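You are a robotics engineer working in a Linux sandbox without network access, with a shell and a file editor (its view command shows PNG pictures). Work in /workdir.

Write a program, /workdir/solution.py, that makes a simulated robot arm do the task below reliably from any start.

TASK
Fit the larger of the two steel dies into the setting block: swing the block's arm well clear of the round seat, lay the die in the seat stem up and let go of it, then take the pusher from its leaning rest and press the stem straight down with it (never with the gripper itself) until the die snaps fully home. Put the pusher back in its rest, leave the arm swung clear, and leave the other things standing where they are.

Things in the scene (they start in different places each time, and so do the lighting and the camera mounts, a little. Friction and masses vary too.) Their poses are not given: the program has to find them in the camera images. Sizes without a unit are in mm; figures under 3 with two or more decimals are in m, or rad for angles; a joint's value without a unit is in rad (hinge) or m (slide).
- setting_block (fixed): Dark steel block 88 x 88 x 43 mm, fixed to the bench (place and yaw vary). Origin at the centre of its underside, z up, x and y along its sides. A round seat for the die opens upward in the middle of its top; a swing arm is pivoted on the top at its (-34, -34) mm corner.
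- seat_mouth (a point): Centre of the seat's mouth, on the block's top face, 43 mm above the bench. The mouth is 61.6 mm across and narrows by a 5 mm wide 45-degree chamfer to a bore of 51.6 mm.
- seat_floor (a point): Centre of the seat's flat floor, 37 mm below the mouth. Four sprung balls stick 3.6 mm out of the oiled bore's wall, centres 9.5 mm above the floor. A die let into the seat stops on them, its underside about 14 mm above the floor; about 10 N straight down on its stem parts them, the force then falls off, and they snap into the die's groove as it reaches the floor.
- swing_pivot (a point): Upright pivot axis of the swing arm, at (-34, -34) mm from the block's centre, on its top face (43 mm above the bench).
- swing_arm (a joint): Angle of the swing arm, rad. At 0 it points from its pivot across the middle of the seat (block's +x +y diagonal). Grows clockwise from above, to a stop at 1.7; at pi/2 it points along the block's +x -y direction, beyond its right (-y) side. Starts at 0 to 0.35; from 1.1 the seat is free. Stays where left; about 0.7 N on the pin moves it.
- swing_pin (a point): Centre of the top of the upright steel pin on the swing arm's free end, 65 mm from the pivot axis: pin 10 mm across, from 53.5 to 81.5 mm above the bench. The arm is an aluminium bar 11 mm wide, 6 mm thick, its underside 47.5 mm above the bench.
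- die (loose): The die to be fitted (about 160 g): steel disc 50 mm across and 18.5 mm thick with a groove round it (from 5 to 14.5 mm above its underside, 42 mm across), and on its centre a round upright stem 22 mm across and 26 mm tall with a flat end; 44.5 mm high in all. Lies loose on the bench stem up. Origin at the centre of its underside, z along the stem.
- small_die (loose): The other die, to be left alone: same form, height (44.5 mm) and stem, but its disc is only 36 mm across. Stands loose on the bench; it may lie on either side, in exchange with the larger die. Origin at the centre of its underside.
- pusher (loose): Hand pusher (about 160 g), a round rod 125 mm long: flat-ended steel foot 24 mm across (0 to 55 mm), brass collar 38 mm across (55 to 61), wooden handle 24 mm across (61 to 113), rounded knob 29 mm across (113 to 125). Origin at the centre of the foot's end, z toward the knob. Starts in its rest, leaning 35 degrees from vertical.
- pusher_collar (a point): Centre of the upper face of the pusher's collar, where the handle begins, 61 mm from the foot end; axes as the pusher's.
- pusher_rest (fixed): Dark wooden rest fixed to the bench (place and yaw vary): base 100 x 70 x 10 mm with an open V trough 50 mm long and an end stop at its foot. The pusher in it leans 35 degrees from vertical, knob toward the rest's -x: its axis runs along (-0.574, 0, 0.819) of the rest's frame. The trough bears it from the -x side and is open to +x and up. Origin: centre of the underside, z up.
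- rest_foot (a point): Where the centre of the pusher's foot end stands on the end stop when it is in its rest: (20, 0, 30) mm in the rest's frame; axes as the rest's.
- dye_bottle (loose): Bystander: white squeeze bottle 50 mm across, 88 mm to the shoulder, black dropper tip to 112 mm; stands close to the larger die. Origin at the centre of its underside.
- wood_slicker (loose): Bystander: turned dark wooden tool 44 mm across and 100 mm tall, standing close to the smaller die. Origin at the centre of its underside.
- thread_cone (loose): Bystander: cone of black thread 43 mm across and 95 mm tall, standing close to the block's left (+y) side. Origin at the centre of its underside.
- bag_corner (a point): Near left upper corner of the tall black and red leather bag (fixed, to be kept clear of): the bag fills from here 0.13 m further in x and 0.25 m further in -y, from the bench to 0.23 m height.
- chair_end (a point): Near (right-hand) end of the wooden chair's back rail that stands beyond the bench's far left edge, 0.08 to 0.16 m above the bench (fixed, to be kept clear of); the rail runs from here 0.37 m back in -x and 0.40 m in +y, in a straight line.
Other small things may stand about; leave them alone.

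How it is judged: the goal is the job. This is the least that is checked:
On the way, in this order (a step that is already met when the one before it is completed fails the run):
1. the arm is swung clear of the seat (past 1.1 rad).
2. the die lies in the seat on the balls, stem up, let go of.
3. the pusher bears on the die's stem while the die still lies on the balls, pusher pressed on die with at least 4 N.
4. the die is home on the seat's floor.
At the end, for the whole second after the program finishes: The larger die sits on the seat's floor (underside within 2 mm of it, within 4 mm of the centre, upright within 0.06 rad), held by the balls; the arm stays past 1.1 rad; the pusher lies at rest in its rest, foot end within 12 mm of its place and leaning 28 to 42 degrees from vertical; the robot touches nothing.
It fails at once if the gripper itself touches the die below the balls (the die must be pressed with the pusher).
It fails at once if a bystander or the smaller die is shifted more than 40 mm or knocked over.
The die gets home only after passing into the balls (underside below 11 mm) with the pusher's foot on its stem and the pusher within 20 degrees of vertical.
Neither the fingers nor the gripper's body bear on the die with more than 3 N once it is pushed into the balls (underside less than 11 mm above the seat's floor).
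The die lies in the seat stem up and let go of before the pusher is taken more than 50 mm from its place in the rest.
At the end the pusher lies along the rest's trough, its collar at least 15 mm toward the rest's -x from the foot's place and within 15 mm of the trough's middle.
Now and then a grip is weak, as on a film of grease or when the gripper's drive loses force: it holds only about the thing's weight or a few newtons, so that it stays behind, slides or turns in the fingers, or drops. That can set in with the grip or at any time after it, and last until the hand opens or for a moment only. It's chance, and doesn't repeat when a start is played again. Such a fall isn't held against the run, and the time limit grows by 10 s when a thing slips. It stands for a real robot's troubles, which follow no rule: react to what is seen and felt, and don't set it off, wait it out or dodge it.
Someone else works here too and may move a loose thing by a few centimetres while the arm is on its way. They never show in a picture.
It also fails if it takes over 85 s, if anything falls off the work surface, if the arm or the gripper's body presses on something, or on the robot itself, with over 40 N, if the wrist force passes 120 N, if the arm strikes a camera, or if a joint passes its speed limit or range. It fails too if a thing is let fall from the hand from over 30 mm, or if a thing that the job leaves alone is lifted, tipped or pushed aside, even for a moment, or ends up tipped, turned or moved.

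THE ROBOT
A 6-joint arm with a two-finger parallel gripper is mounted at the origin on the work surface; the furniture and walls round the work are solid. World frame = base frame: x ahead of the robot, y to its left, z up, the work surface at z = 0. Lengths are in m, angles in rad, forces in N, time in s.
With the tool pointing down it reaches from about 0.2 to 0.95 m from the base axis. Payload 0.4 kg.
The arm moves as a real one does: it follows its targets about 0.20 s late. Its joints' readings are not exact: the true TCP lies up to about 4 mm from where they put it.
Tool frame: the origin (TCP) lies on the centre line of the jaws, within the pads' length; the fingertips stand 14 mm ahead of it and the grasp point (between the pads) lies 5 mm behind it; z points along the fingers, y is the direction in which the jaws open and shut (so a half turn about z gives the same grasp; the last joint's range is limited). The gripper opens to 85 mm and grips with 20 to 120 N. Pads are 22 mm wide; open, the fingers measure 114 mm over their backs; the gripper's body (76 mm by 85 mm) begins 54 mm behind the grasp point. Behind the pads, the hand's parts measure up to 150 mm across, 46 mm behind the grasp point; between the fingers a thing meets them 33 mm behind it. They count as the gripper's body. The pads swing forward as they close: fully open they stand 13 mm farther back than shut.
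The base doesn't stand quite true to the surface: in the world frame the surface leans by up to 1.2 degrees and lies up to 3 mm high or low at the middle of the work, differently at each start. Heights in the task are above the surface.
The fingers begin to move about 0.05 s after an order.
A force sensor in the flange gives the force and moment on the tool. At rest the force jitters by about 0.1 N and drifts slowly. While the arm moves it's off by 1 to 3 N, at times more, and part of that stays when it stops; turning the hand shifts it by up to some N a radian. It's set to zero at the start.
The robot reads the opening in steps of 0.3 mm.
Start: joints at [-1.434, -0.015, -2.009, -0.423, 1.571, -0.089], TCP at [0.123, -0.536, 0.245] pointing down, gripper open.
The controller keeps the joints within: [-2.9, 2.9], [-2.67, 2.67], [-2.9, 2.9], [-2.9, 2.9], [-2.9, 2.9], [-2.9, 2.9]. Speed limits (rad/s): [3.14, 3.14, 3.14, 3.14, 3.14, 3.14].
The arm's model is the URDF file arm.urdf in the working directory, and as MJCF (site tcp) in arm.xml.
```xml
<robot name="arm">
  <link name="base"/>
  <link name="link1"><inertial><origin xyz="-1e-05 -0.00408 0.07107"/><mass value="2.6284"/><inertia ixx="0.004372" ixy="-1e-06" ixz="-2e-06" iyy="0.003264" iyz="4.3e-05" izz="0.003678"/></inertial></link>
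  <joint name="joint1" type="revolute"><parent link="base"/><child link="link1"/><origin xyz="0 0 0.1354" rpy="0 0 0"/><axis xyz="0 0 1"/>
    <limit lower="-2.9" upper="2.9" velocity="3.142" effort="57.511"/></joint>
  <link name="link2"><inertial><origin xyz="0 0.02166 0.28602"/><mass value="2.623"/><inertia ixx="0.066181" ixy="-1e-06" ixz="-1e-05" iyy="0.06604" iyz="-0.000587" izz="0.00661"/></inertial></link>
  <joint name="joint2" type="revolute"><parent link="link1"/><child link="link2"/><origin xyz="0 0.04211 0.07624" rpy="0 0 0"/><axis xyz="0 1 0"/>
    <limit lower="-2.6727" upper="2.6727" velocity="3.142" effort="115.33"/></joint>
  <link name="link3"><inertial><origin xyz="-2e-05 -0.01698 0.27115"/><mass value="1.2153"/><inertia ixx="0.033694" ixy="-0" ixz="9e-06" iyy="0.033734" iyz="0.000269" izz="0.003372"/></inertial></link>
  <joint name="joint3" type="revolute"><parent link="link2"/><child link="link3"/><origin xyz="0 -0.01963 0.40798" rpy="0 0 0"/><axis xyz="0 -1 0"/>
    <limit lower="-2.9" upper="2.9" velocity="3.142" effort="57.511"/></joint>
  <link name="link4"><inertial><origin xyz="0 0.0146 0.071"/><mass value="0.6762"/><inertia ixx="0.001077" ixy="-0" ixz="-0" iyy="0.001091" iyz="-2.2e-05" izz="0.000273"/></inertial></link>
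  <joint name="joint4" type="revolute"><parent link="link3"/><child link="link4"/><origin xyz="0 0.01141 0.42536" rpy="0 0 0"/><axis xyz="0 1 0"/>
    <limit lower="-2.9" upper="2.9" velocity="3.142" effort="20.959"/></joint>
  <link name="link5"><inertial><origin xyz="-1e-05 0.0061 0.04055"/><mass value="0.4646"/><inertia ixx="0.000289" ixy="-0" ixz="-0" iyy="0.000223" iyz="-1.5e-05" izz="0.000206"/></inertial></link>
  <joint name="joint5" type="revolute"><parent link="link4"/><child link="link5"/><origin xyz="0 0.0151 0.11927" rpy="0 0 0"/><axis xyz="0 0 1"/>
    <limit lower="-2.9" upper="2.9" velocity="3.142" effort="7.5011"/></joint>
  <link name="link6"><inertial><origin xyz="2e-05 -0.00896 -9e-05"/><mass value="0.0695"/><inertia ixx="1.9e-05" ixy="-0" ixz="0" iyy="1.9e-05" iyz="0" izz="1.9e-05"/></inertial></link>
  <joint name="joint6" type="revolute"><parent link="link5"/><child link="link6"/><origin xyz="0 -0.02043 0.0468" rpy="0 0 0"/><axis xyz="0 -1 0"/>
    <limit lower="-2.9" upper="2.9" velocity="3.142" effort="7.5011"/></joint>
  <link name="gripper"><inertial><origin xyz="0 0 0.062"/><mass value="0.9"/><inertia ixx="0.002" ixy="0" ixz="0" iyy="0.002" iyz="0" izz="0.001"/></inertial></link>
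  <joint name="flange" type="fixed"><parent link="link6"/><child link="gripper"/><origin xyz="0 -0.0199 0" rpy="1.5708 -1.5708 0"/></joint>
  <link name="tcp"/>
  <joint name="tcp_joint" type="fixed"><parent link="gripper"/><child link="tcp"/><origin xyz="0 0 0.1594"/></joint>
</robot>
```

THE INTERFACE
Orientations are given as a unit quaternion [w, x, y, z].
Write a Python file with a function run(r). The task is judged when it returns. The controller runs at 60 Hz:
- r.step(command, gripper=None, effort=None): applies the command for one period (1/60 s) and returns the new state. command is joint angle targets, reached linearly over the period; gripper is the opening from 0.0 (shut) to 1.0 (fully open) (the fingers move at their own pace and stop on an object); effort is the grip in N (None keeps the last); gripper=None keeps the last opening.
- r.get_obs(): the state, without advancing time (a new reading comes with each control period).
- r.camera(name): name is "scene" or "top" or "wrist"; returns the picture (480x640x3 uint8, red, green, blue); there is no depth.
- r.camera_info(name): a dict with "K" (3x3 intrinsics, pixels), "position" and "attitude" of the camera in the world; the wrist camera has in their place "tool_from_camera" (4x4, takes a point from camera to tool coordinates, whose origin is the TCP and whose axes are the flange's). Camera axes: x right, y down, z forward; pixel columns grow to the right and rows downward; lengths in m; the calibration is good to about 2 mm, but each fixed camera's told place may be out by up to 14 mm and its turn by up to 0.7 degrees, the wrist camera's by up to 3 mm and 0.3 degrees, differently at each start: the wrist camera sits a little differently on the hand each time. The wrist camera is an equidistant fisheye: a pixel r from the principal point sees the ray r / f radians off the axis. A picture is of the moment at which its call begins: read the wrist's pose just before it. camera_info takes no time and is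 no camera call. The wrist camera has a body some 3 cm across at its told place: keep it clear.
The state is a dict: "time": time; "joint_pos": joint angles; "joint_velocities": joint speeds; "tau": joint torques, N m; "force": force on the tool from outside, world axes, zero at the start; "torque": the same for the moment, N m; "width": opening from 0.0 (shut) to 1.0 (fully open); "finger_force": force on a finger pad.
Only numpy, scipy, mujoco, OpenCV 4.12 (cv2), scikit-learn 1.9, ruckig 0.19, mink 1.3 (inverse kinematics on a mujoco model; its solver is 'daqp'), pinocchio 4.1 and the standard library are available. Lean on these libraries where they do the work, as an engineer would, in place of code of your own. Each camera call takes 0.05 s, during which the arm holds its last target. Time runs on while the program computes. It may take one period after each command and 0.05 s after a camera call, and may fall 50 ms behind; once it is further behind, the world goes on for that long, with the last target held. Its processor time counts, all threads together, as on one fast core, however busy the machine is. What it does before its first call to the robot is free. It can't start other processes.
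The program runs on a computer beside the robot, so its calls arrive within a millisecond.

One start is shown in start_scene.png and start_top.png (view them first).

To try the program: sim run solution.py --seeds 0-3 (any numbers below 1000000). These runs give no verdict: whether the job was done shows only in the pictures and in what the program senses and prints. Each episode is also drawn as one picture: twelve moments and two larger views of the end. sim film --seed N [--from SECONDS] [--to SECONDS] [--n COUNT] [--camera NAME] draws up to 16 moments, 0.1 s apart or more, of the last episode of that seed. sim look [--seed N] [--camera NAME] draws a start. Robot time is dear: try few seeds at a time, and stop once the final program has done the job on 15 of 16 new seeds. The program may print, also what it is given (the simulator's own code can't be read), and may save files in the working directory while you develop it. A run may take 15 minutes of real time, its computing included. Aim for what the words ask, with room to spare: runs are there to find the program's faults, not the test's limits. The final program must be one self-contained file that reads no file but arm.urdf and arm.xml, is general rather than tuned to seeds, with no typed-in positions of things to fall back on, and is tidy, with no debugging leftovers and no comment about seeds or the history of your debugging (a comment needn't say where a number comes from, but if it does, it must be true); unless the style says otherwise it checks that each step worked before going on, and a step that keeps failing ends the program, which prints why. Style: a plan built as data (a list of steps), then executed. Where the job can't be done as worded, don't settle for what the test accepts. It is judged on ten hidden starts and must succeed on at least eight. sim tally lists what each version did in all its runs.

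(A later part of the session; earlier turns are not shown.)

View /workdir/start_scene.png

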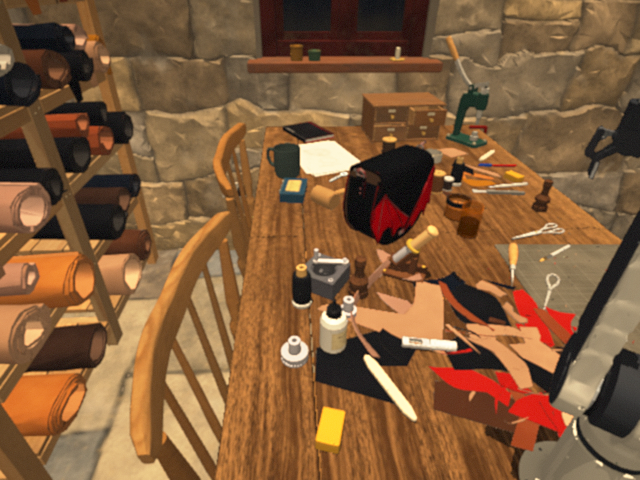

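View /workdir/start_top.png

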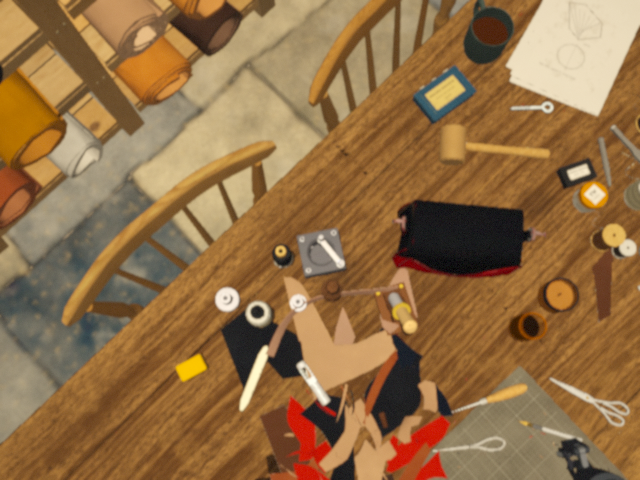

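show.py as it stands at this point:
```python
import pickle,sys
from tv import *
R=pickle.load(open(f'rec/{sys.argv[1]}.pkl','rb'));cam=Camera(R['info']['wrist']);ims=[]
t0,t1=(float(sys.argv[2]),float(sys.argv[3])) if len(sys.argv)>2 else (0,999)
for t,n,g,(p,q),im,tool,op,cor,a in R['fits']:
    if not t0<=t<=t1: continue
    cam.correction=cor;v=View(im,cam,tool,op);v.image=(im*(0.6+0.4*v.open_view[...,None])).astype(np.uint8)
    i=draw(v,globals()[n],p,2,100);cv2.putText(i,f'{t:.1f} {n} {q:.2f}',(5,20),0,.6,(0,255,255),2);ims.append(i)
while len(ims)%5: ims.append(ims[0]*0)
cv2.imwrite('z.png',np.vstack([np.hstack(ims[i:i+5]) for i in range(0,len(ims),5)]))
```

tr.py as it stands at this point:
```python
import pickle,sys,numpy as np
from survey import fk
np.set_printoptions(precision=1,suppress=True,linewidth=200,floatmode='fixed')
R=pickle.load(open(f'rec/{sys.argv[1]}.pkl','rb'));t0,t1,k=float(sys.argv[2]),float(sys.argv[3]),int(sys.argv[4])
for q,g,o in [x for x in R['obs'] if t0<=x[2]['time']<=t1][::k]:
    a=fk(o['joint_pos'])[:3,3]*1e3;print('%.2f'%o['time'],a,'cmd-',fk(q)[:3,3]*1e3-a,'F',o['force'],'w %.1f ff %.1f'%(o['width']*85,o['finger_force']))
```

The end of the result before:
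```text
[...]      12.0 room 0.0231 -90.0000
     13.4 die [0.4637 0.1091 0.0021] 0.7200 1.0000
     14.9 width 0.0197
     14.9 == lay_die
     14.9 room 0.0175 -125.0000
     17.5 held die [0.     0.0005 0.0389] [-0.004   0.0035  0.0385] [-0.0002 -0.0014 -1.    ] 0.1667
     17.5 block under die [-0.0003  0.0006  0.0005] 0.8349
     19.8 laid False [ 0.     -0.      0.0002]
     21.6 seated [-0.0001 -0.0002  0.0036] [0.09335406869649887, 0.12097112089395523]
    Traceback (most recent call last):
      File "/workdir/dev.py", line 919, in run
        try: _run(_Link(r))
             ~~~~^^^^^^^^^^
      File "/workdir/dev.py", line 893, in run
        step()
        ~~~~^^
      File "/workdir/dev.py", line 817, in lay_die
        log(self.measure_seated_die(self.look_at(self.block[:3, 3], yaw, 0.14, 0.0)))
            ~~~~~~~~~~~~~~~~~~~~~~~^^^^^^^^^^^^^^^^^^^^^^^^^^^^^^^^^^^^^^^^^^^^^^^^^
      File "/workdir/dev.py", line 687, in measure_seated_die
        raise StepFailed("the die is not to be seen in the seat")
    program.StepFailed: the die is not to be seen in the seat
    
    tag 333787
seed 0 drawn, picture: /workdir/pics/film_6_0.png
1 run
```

```bash
cd /workdir; python show.py 333787; python tr.py 333787 5.5 20.5 8
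```

View /workdir/z.png

View /workdir/pics/film_6_0.png

```text
5.51 [577.3 -94.8 130.6] cmd- [ -2.0  -1.5 -22.4] F [-7.0 -1.7  0.9] w 0.0 ff 0.0
5.64 [577.4 -95.6 116.8] cmd- [ -2.2  -0.7 -12.4] F [-7.7 -1.1 -0.3] w 0.0 ff 0.0
5.78 [576.1 -95.8 107.9] cmd- [-0.9 -0.5 -3.5] F [-6.9 -1.3  0.2] w 0.0 ff 0.0
5.91 [575.9 -96.1 105.7] cmd- [-0.6 -0.2 -1.2] F [-6.7 -0.9  0.2] w 0.0 ff 0.0
6.04 [575.7 -96.3 105.1] cmd- [-0.4  0.0 -5.6] F [-6.6 -0.9  0.4] w 0.0 ff 0.0
6.17 [575.7 -96.4 101.5] cmd- [ -0.4   0.1 -10.0] F [-7.1 -1.0  1.2] w 0.0 ff 0.0
6.31 [575.4 -96.4  94.4] cmd- [ -0.1   0.1 -10.9] F [-7.7 -1.3  0.2] w 0.0 ff 0.0
6.44 [575.3 -96.3  86.5] cmd- [ 0.0  0.0 -7.0] F [-7.2 -0.9 -0.2] w 0.0 ff 0.0
6.58 [575.0 -96.3  81.2] cmd- [ 0.3 -0.0 -1.7] F [-7.4 -1.1 -0.0] w 0.0 ff 0.0
6.71 [575.3 -96.3  80.0] cmd- [ 0.0  0.0 -0.5] F [-6.9 -0.6  0.2] w 0.0 ff 0.0
6.84 [575.4 -96.4  79.7] cmd- [ 2.2 -3.1 -0.2] F [-7.1 -0.5  0.3] w 0.0 ff 0.0
6.97 [575.3 -98.2  78.0] cmd- [ 7.6 -9.9  1.5] F [-7.6 -0.3  0.2] w 0.0 ff 0.0
7.11 [ 580.0 -104.8   78.5] cmd- [  7.0 -12.7   1.0] F [-7.6  0.2  0.3] w 0.0 ff 0.0
7.24 [ 584.2 -113.4   78.4] cmd- [  5.3 -14.0   1.0] F [-7.6  0.8 -1.4] w 0.0 ff 0.5
7.38 [ 588.0 -123.2   79.0] cmd- [  2.5 -14.4   0.4] F [-8.5  1.0 -0.2] w 0.0 ff 1.6
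7.51 [ 587.6 -134.7   78.3] cmd- [  2.2 -13.2   1.1] F [-20.8   3.7   8.6] w 0.0 ff 6.7
7.64 [ 585.8 -143.7   77.6] cmd- [  1.6 -14.3   1.7] F [-32.6   8.9  18.1] w 0.0 ff 13.4
7.78 [ 583.7 -150.1   77.2] cmd- [ -0.2 -17.5   2.2] F [-43.0  17.5  28.1] w 0.0 ff 19.8
7.91 [ 581.3 -155.9   76.9] cmd- [ -3.2 -20.5   2.5] F [-50.5  27.0  33.4] w 0.0 ff 24.9
8.04 [ 577.9 -161.1   76.9] cmd- [ -2.7 -19.4   2.5] F [-48.3  30.7  32.9] w -0.0 ff 25.2
8.18 [ 575.4 -164.2   76.9] cmd- [ -0.2 -16.3   2.5] F [-46.0  32.6  32.5] w -0.0 ff 24.9
8.31 [ 574.6 -165.0   76.9] cmd- [  0.6 -15.5   2.5] F [-45.0  32.3  32.3] w -0.0 ff 24.6
8.44 [ 574.5 -165.2   76.9] cmd- [  0.7 -15.4   2.5] F [-44.8  32.3  32.1] w -0.0 ff 24.4
8.57 [ 574.5 -165.2   76.9] cmd- [  0.7 -15.4   2.5] F [-44.4  32.1  32.0] w -0.0 ff 24.4
8.71 [ 574.5 -165.2   76.9] cmd- [  0.7 -15.4   2.5] F [-44.3  32.0  32.1] w -0.0 ff 24.3
8.84 [ 574.4 -165.2   76.9] cmd- [  0.8 -15.4   2.5] F [-44.3  32.1  32.1] w -0.0 ff 24.3
8.97 [ 574.5 -165.2   76.9] cmd- [  2.8 -12.8   2.5] F [-44.3  31.9  32.0] w -0.0 ff 24.3
9.11 [ 574.5 -165.2   76.9] cmd- [  3.1 -12.4  12.1] F [-44.4  31.1  31.7] w -0.0 ff 23.9
9.24 [ 572.0 -165.9   78.8] cmd- [  4.3 -13.2  34.0] F [-21.2  14.9  -1.5] w -0.0 ff 10.3
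9.38 [ 574.1 -176.0   98.4] cmd- [ 1.3 -4.4 33.8] F [-6.6 -1.7  1.1] w -0.0 ff 0.0
9.51 [ 575.7 -182.5  121.6] cmd- [-0.5  2.0 16.2] F [-7.1 -1.0 -0.4] w 1.4 ff 0.0
9.64 [ 574.8 -181.8  132.6] cmd- [ 0.3  1.3 19.0] F [-5.8 -2.5 -0.4] w 20.8 ff 0.0
9.78 [ 575.3 -179.4  145.1] cmd- [-5.3 10.3  9.9] F [-6.7 -1.3 -0.3] w 40.5 ff 0.0
9.91 [ 572.3 -175.9  154.9] cmd- [-14.6  33.5   0.1] F [-6.8 -1.8 -0.1] w 55.0 ff 0.0
10.04 [ 562.3 -153.4  155.8] cmd- [-18.2  40.8  -0.8] F [-6.5 -0.3 -0.7] w 55.0 ff 0.0
10.18 [ 550.1 -125.0  155.9] cmd- [-14.9  31.8  -0.9] F [-7.4 -0.7 -0.3] w 55.0 ff 0.0
10.31 [ 540.7 -101.1  155.9] cmd- [-6.8 10.6 -0.9] F [-7.2 -1.3  0.1] w 55.0 ff 0.0
10.44 [536.0 -92.7 155.5] cmd- [-2.1  2.3 -0.5] F [-7.1 -0.2 -0.2] w 55.0 ff 0.0
10.62 [534.3 -90.8 155.2] cmd- [-0.4  0.3 -0.2] F [-6.6 -1.3  0.1] w 55.0 ff 0.0
10.76 [533.9 -90.6 155.0] cmd- [-2.2  7.6 -0.0] F [-6.9 -1.8  0.4] w 50.1 ff 0.0
10.89 [531.6 -87.8 155.0] cmd- [-7.4 31.4 -0.0] F [-5.5 -2.7 -0.1] w 50.1 ff 0.0
11.03 [526.2 -67.5 155.1] cmd- [-13.8  52.5  -0.1] F [-5.2 -3.4  0.7] w 50.1 ff 0.0
11.16 [517.0 -32.3 155.2] cmd- [-18.6  66.5  -0.2] F [-6.1  0.4 -1.5] w 50.1 ff 0.0
11.29 [505.0  12.9 155.3] cmd- [-20.5  69.9  -0.3] F [-4.4 -1.4  0.1] w 50.1 ff 0.0
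11.43 [491.8  61.8 155.3] cmd- [-18.7  60.8  -0.3] F [-1.1 -3.0 -3.8] w 50.1 ff 0.0
11.56 [479.5 105.2 155.3] cmd- [-13.3  41.6  -0.3] F [-1.0 -0.2  0.3] w 50.1 ff 0.0
11.69 [470.6 134.4 155.2] cmd- [-5.9 17.7 -0.2] F [ 0.8 -1.3  1.3] w 50.1 ff 0.0
11.82 [466.3 147.4 155.2] cmd- [-1.6  4.7 -0.2] F [ 0.9 -0.7  0.1] w 50.1 ff 0.0
11.96 [465.1 151.0 155.2] cmd- [-0.4  1.1 -0.2] F [ 2.9 -0.8 -0.4] w 50.1 ff 0.0
12.14 [464.9 151.8 155.1] cmd- [-0.2 -2.6 -0.1] F [ 2.4 -1.0 -0.4] w 50.1 ff 0.0
12.28 [464.6 149.8 155.0] cmd- [ -0.0 -19.2  -0.0] F [ 1.4  1.2 -0.3] w 50.1 ff 0.0
12.41 [464.6 136.8 155.1] cmd- [ -0.2 -25.3  -1.6] F [ 0.9  1.1 -0.9] w 50.1 ff 0.0
12.54 [465.0 118.9 153.4] cmd- [ -0.6 -10.8 -18.3] F [2.3 1.0 0.6] w 50.1 ff 0.0
12.68 [465.9 109.2 142.0] cmd- [ -1.5  -1.2 -36.5] F [ 1.3 -0.9  0.7] w 50.1 ff 0.0
12.81 [465.7 107.1 117.6] cmd- [ -1.3   1.0 -36.5] F [1.4 0.0 0.5] w 50.1 ff 0.0
12.94 [464.9 106.9  93.0] cmd- [ -0.5   1.2 -18.3] F [ 2.0 -1.0 -0.4] w 50.1 ff 0.0
13.07 [464.3 107.7  80.3] cmd- [ 0.1  0.4 -5.7] F [ 2.7 -0.1  0.1] w 50.1 ff 0.0
13.21 [464.6 108.0  76.8] cmd- [-0.2 -0.0 -2.1] F [ 2.0 -0.8  0.4] w 50.1 ff 0.0
13.34 [464.6 108.2  75.6] cmd- [-0.3 -0.1 -1.0] F [ 1.3 -0.7  0.4] w 50.1 ff 0.0
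13.53 [464.6 108.2  74.9] cmd- [-0.9  0.9 -4.2] F [ 1.1 -0.2  0.7] w 50.1 ff 0.0
13.66 [464.1 108.2  72.4] cmd- [-0.4  0.8 -2.6] F [ 1.7 -1.1  0.0] w 50.1 ff 0.0
13.79 [464.1 108.5  70.2] cmd- [-0.4  0.5 -7.1] F [ 1.7 -1.1  0.8] w 50.1 ff 0.0
13.93 [463.9 108.8  65.2] cmd- [-0.2  0.3 -8.7] F [ 1.3 -1.0  0.7] w 50.1 ff 0.0
14.06 [463.7 108.9  58.9] cmd- [-0.0  0.2 -9.1] F [1.7 0.6 0.6] w 50.1 ff 0.0
14.19 [463.7 109.0  52.3] cmd- [-0.0  0.0 -9.2] F [ 1.8 -0.7  0.5] w 50.1 ff 0.0
14.32 [463.7 109.1  45.8] cmd- [ 0.0  0.0 -5.1] F [ 1.9 -0.3 -0.0] w 50.1 ff 0.0
14.46 [463.5 109.1  41.9] cmd- [ 0.2  0.0 -1.3] F [ 2.0 -0.9  0.1] w 50.1 ff 0.0
14.59 [463.7 109.1  41.0] cmd- [-0.0 -0.0 -0.4] F [ 1.8 -0.6  0.1] w 50.1 ff 0.0
14.72 [463.8 109.1  40.8] cmd- [-0.1 -0.0 -0.2] F [ 1.8 -0.8  0.1] w 36.7 ff 0.0
14.86 [464.2 109.1  41.0] cmd- [-0.5 -0.1 -0.4] F [ 2.3 -0.5  3.4] w 19.7 ff 59.4
14.99 [464.1 109.1  41.0] cmd- [-0.4 -0.0  1.2] F [ 2.0 -0.7  2.8] w 19.7 ff 59.1
15.12 [462.8 108.9  41.1] cmd- [ 0.9  0.1 20.4] F [ 1.1 -0.2 -2.6] w 21.1 ff 19.1
15.26 [460.6 108.6  52.8] cmd- [ 3.1  0.5 43.4] F [ 1.5 -0.7 -2.6] w 21.6 ff 3.4
15.39 [461.1 108.7  80.2] cmd- [ 2.7  0.4 53.7] F [ 2.7 -1.8 -0.4] w 8.8 ff 0.0
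15.53 [462.3 108.9 115.1] cmd- [ 1.6 -0.2 46.7] F [ 1.6 -0.9 -0.9] w 0.0 ff 0.0
15.66 [463.1 108.6 145.3] cmd- [  7.2 -13.7  24.7] F [ 3.5 -0.6 -0.6] w 0.0 ff 0.0
15.79 [467.4  99.4 160.9] cmd- [ 17.4 -35.6   9.1] F [ 2.5  1.2 -0.3] w 0.0 ff 0.0
15.93 [478.9  75.1 166.8] cmd- [ 25.9 -54.4   3.2] F [ 3.4  0.9 -1.6] w 0.0 ff 0.0
16.06 [496.6  38.4 168.3] cmd- [ 30.1 -64.7   1.7] F [ 4.7 -1.3  0.3] w 0.0 ff 0.0
16.19 [517.5  -5.3 168.8] cmd- [ 29.2 -63.8   1.2] F [ 5.4 -2.2 -0.9] w 0.0 ff 0.0
16.32 [537.5 -48.9 169.0] cmd- [ 23.5 -51.1   1.0] F [ 6.6 -2.9 -0.0] w 0.0 ff 0.0
16.46 [552.6 -86.3 169.0] cmd- [ 14.6 -27.1  -3.1] F [ 5.0 -4.4  0.9] w 0.0 ff 0.0
16.59 [ 561.7 -106.1  165.7] cmd- [  5.7  -7.6 -21.5] F [ 5.4 -4.6  0.1] w 0.0 ff 0.0
16.73 [ 567.0 -112.7  151.8] cmd- [  0.4  -1.0 -35.3] F [ 6.4 -3.1  0.8] w 0.0 ff 0.0
16.86 [ 568.4 -114.3  128.6] cmd- [ -1.1   0.6 -28.3] F [ 7.1 -4.9  0.5] w 0.0 ff 0.0
16.99 [ 568.0 -113.8  109.5] cmd- [-0.6  0.1 -9.9] F [ 6.6 -4.8 -0.3] w 0.0 ff 0.0
17.12 [ 568.3 -112.1  102.7] cmd- [-1.0 -1.5 -3.1] F [ 5.9 -3.9  1.4] w 0.0 ff 0.0
17.26 [ 568.2 -112.4  100.9] cmd- [-0.9 -1.2 -1.3] F [ 6.1 -4.4  0.1] w 0.0 ff 0.0
17.39 [ 568.0 -112.7  100.3] cmd- [-0.6 -1.0 -0.7] F [ 6.5 -4.7  0.1] w 0.0 ff 0.0
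17.57 [ 567.6 -113.4   99.9] cmd- [-0.3 -0.7 -1.3] F [ 5.8 -4.7 -0.6] w 0.0 ff 0.0
17.71 [ 567.6 -114.0   98.9] cmd- [-0.4 -2.4 -6.4] F [ 5.3 -4.3 -0.0] w 0.0 ff 0.0
17.84 [ 567.4 -115.8   94.5] cmd- [-0.2 -2.4 -6.7] F [ 6.3 -3.4  0.4] w 0.0 ff 0.0
17.98 [ 566.9 -117.4   89.7] cmd- [ 0.2 -0.8 -2.0] F [ 6.0 -3.9  0.7] w 0.0 ff 0.0
18.11 [ 567.0 -118.1   88.2] cmd- [ 0.1 -0.1 -0.4] F [ 6.6 -3.9  0.6] w 0.0 ff 0.0
18.24 [ 567.2 -118.2   87.9] cmd- [-0.0  0.0 -1.8] F [ 6.3 -4.2  0.3] w 0.0 ff 0.0
18.38 [ 567.3 -118.3   86.7] cmd- [-0.1  0.0 -3.3] F [ 6.5 -4.1  1.0] w 0.0 ff 0.0
18.51 [ 567.2 -118.2   84.4] cmd- [-0.0 -0.0 -3.6] F [ 6.3 -4.3  0.8] w 0.0 ff 0.0
18.64 [ 567.1 -118.2   81.7] cmd- [-0.0 -0.0 -3.7] F [ 5.8 -3.9  0.4] w 0.0 ff 0.0
18.77 [ 567.1 -118.2   79.1] cmd- [ 0.0 -0.0 -3.7] F [ 6.2 -4.1  0.5] w 0.0 ff 0.0
18.91 [ 567.1 -118.2   76.4] cmd- [-0.0 -0.0 -3.7] F [ 7.0 -4.7  0.3] w 0.0 ff 0.0
19.04 [ 567.1 -118.2   73.8] cmd- [-0.0 -0.0 -3.7] F [ 6.3 -4.8  0.3] w 0.0 ff 0.0
19.18 [ 567.1 -118.2   71.1] cmd- [-0.0 -0.0 -3.7] F [ 6.0 -3.7  0.5] w 0.0 ff 0.0
19.31 [ 567.1 -118.2   68.5] cmd- [-0.0  0.0 -3.7] F [ 5.6 -4.2  0.0] w 0.0 ff 0.0
19.44 [ 567.1 -118.2   65.8] cmd- [-0.0  0.0 -3.6] F [ 6.0 -4.0 -0.1] w 0.0 ff 0.0
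19.57 [ 567.0 -118.2   63.4] cmd- [ 0.1 -0.0 -1.2] F [ 6.9 -3.9  0.5] w 0.0 ff 0.0
19.71 [ 567.1 -118.2   62.5] cmd- [ 0.0 -0.0 -0.3] F [ 6.4 -3.8  1.0] w 0.0 ff 0.0
19.84 [ 567.1 -118.2   62.3] cmd- [-0.0  0.0 -0.1] F [ 6.6 -3.7  0.7] w 1.4 ff 0.0
19.98 [ 567.1 -118.2   62.3] cmd- [-0.0  0.0 -0.1] F [ 6.5 -4.0  0.8] w 20.8 ff 0.0
20.11 [ 567.1 -118.2   62.3] cmd- [-0.0  0.0 -0.0] F [ 6.7 -3.9  0.9] w 39.4 ff 0.0
20.24 [ 567.1 -118.2   62.3] cmd- [-0.0  0.0  0.1] F [ 6.4 -3.7  0.9] w 40.0 ff 0.0
20.38 [ 567.1 -118.2   62.3] cmd- [ 0.0 -0.0 13.5] F [ 7.1 -4.0  0.6] w 40.0 ff 0.0
```

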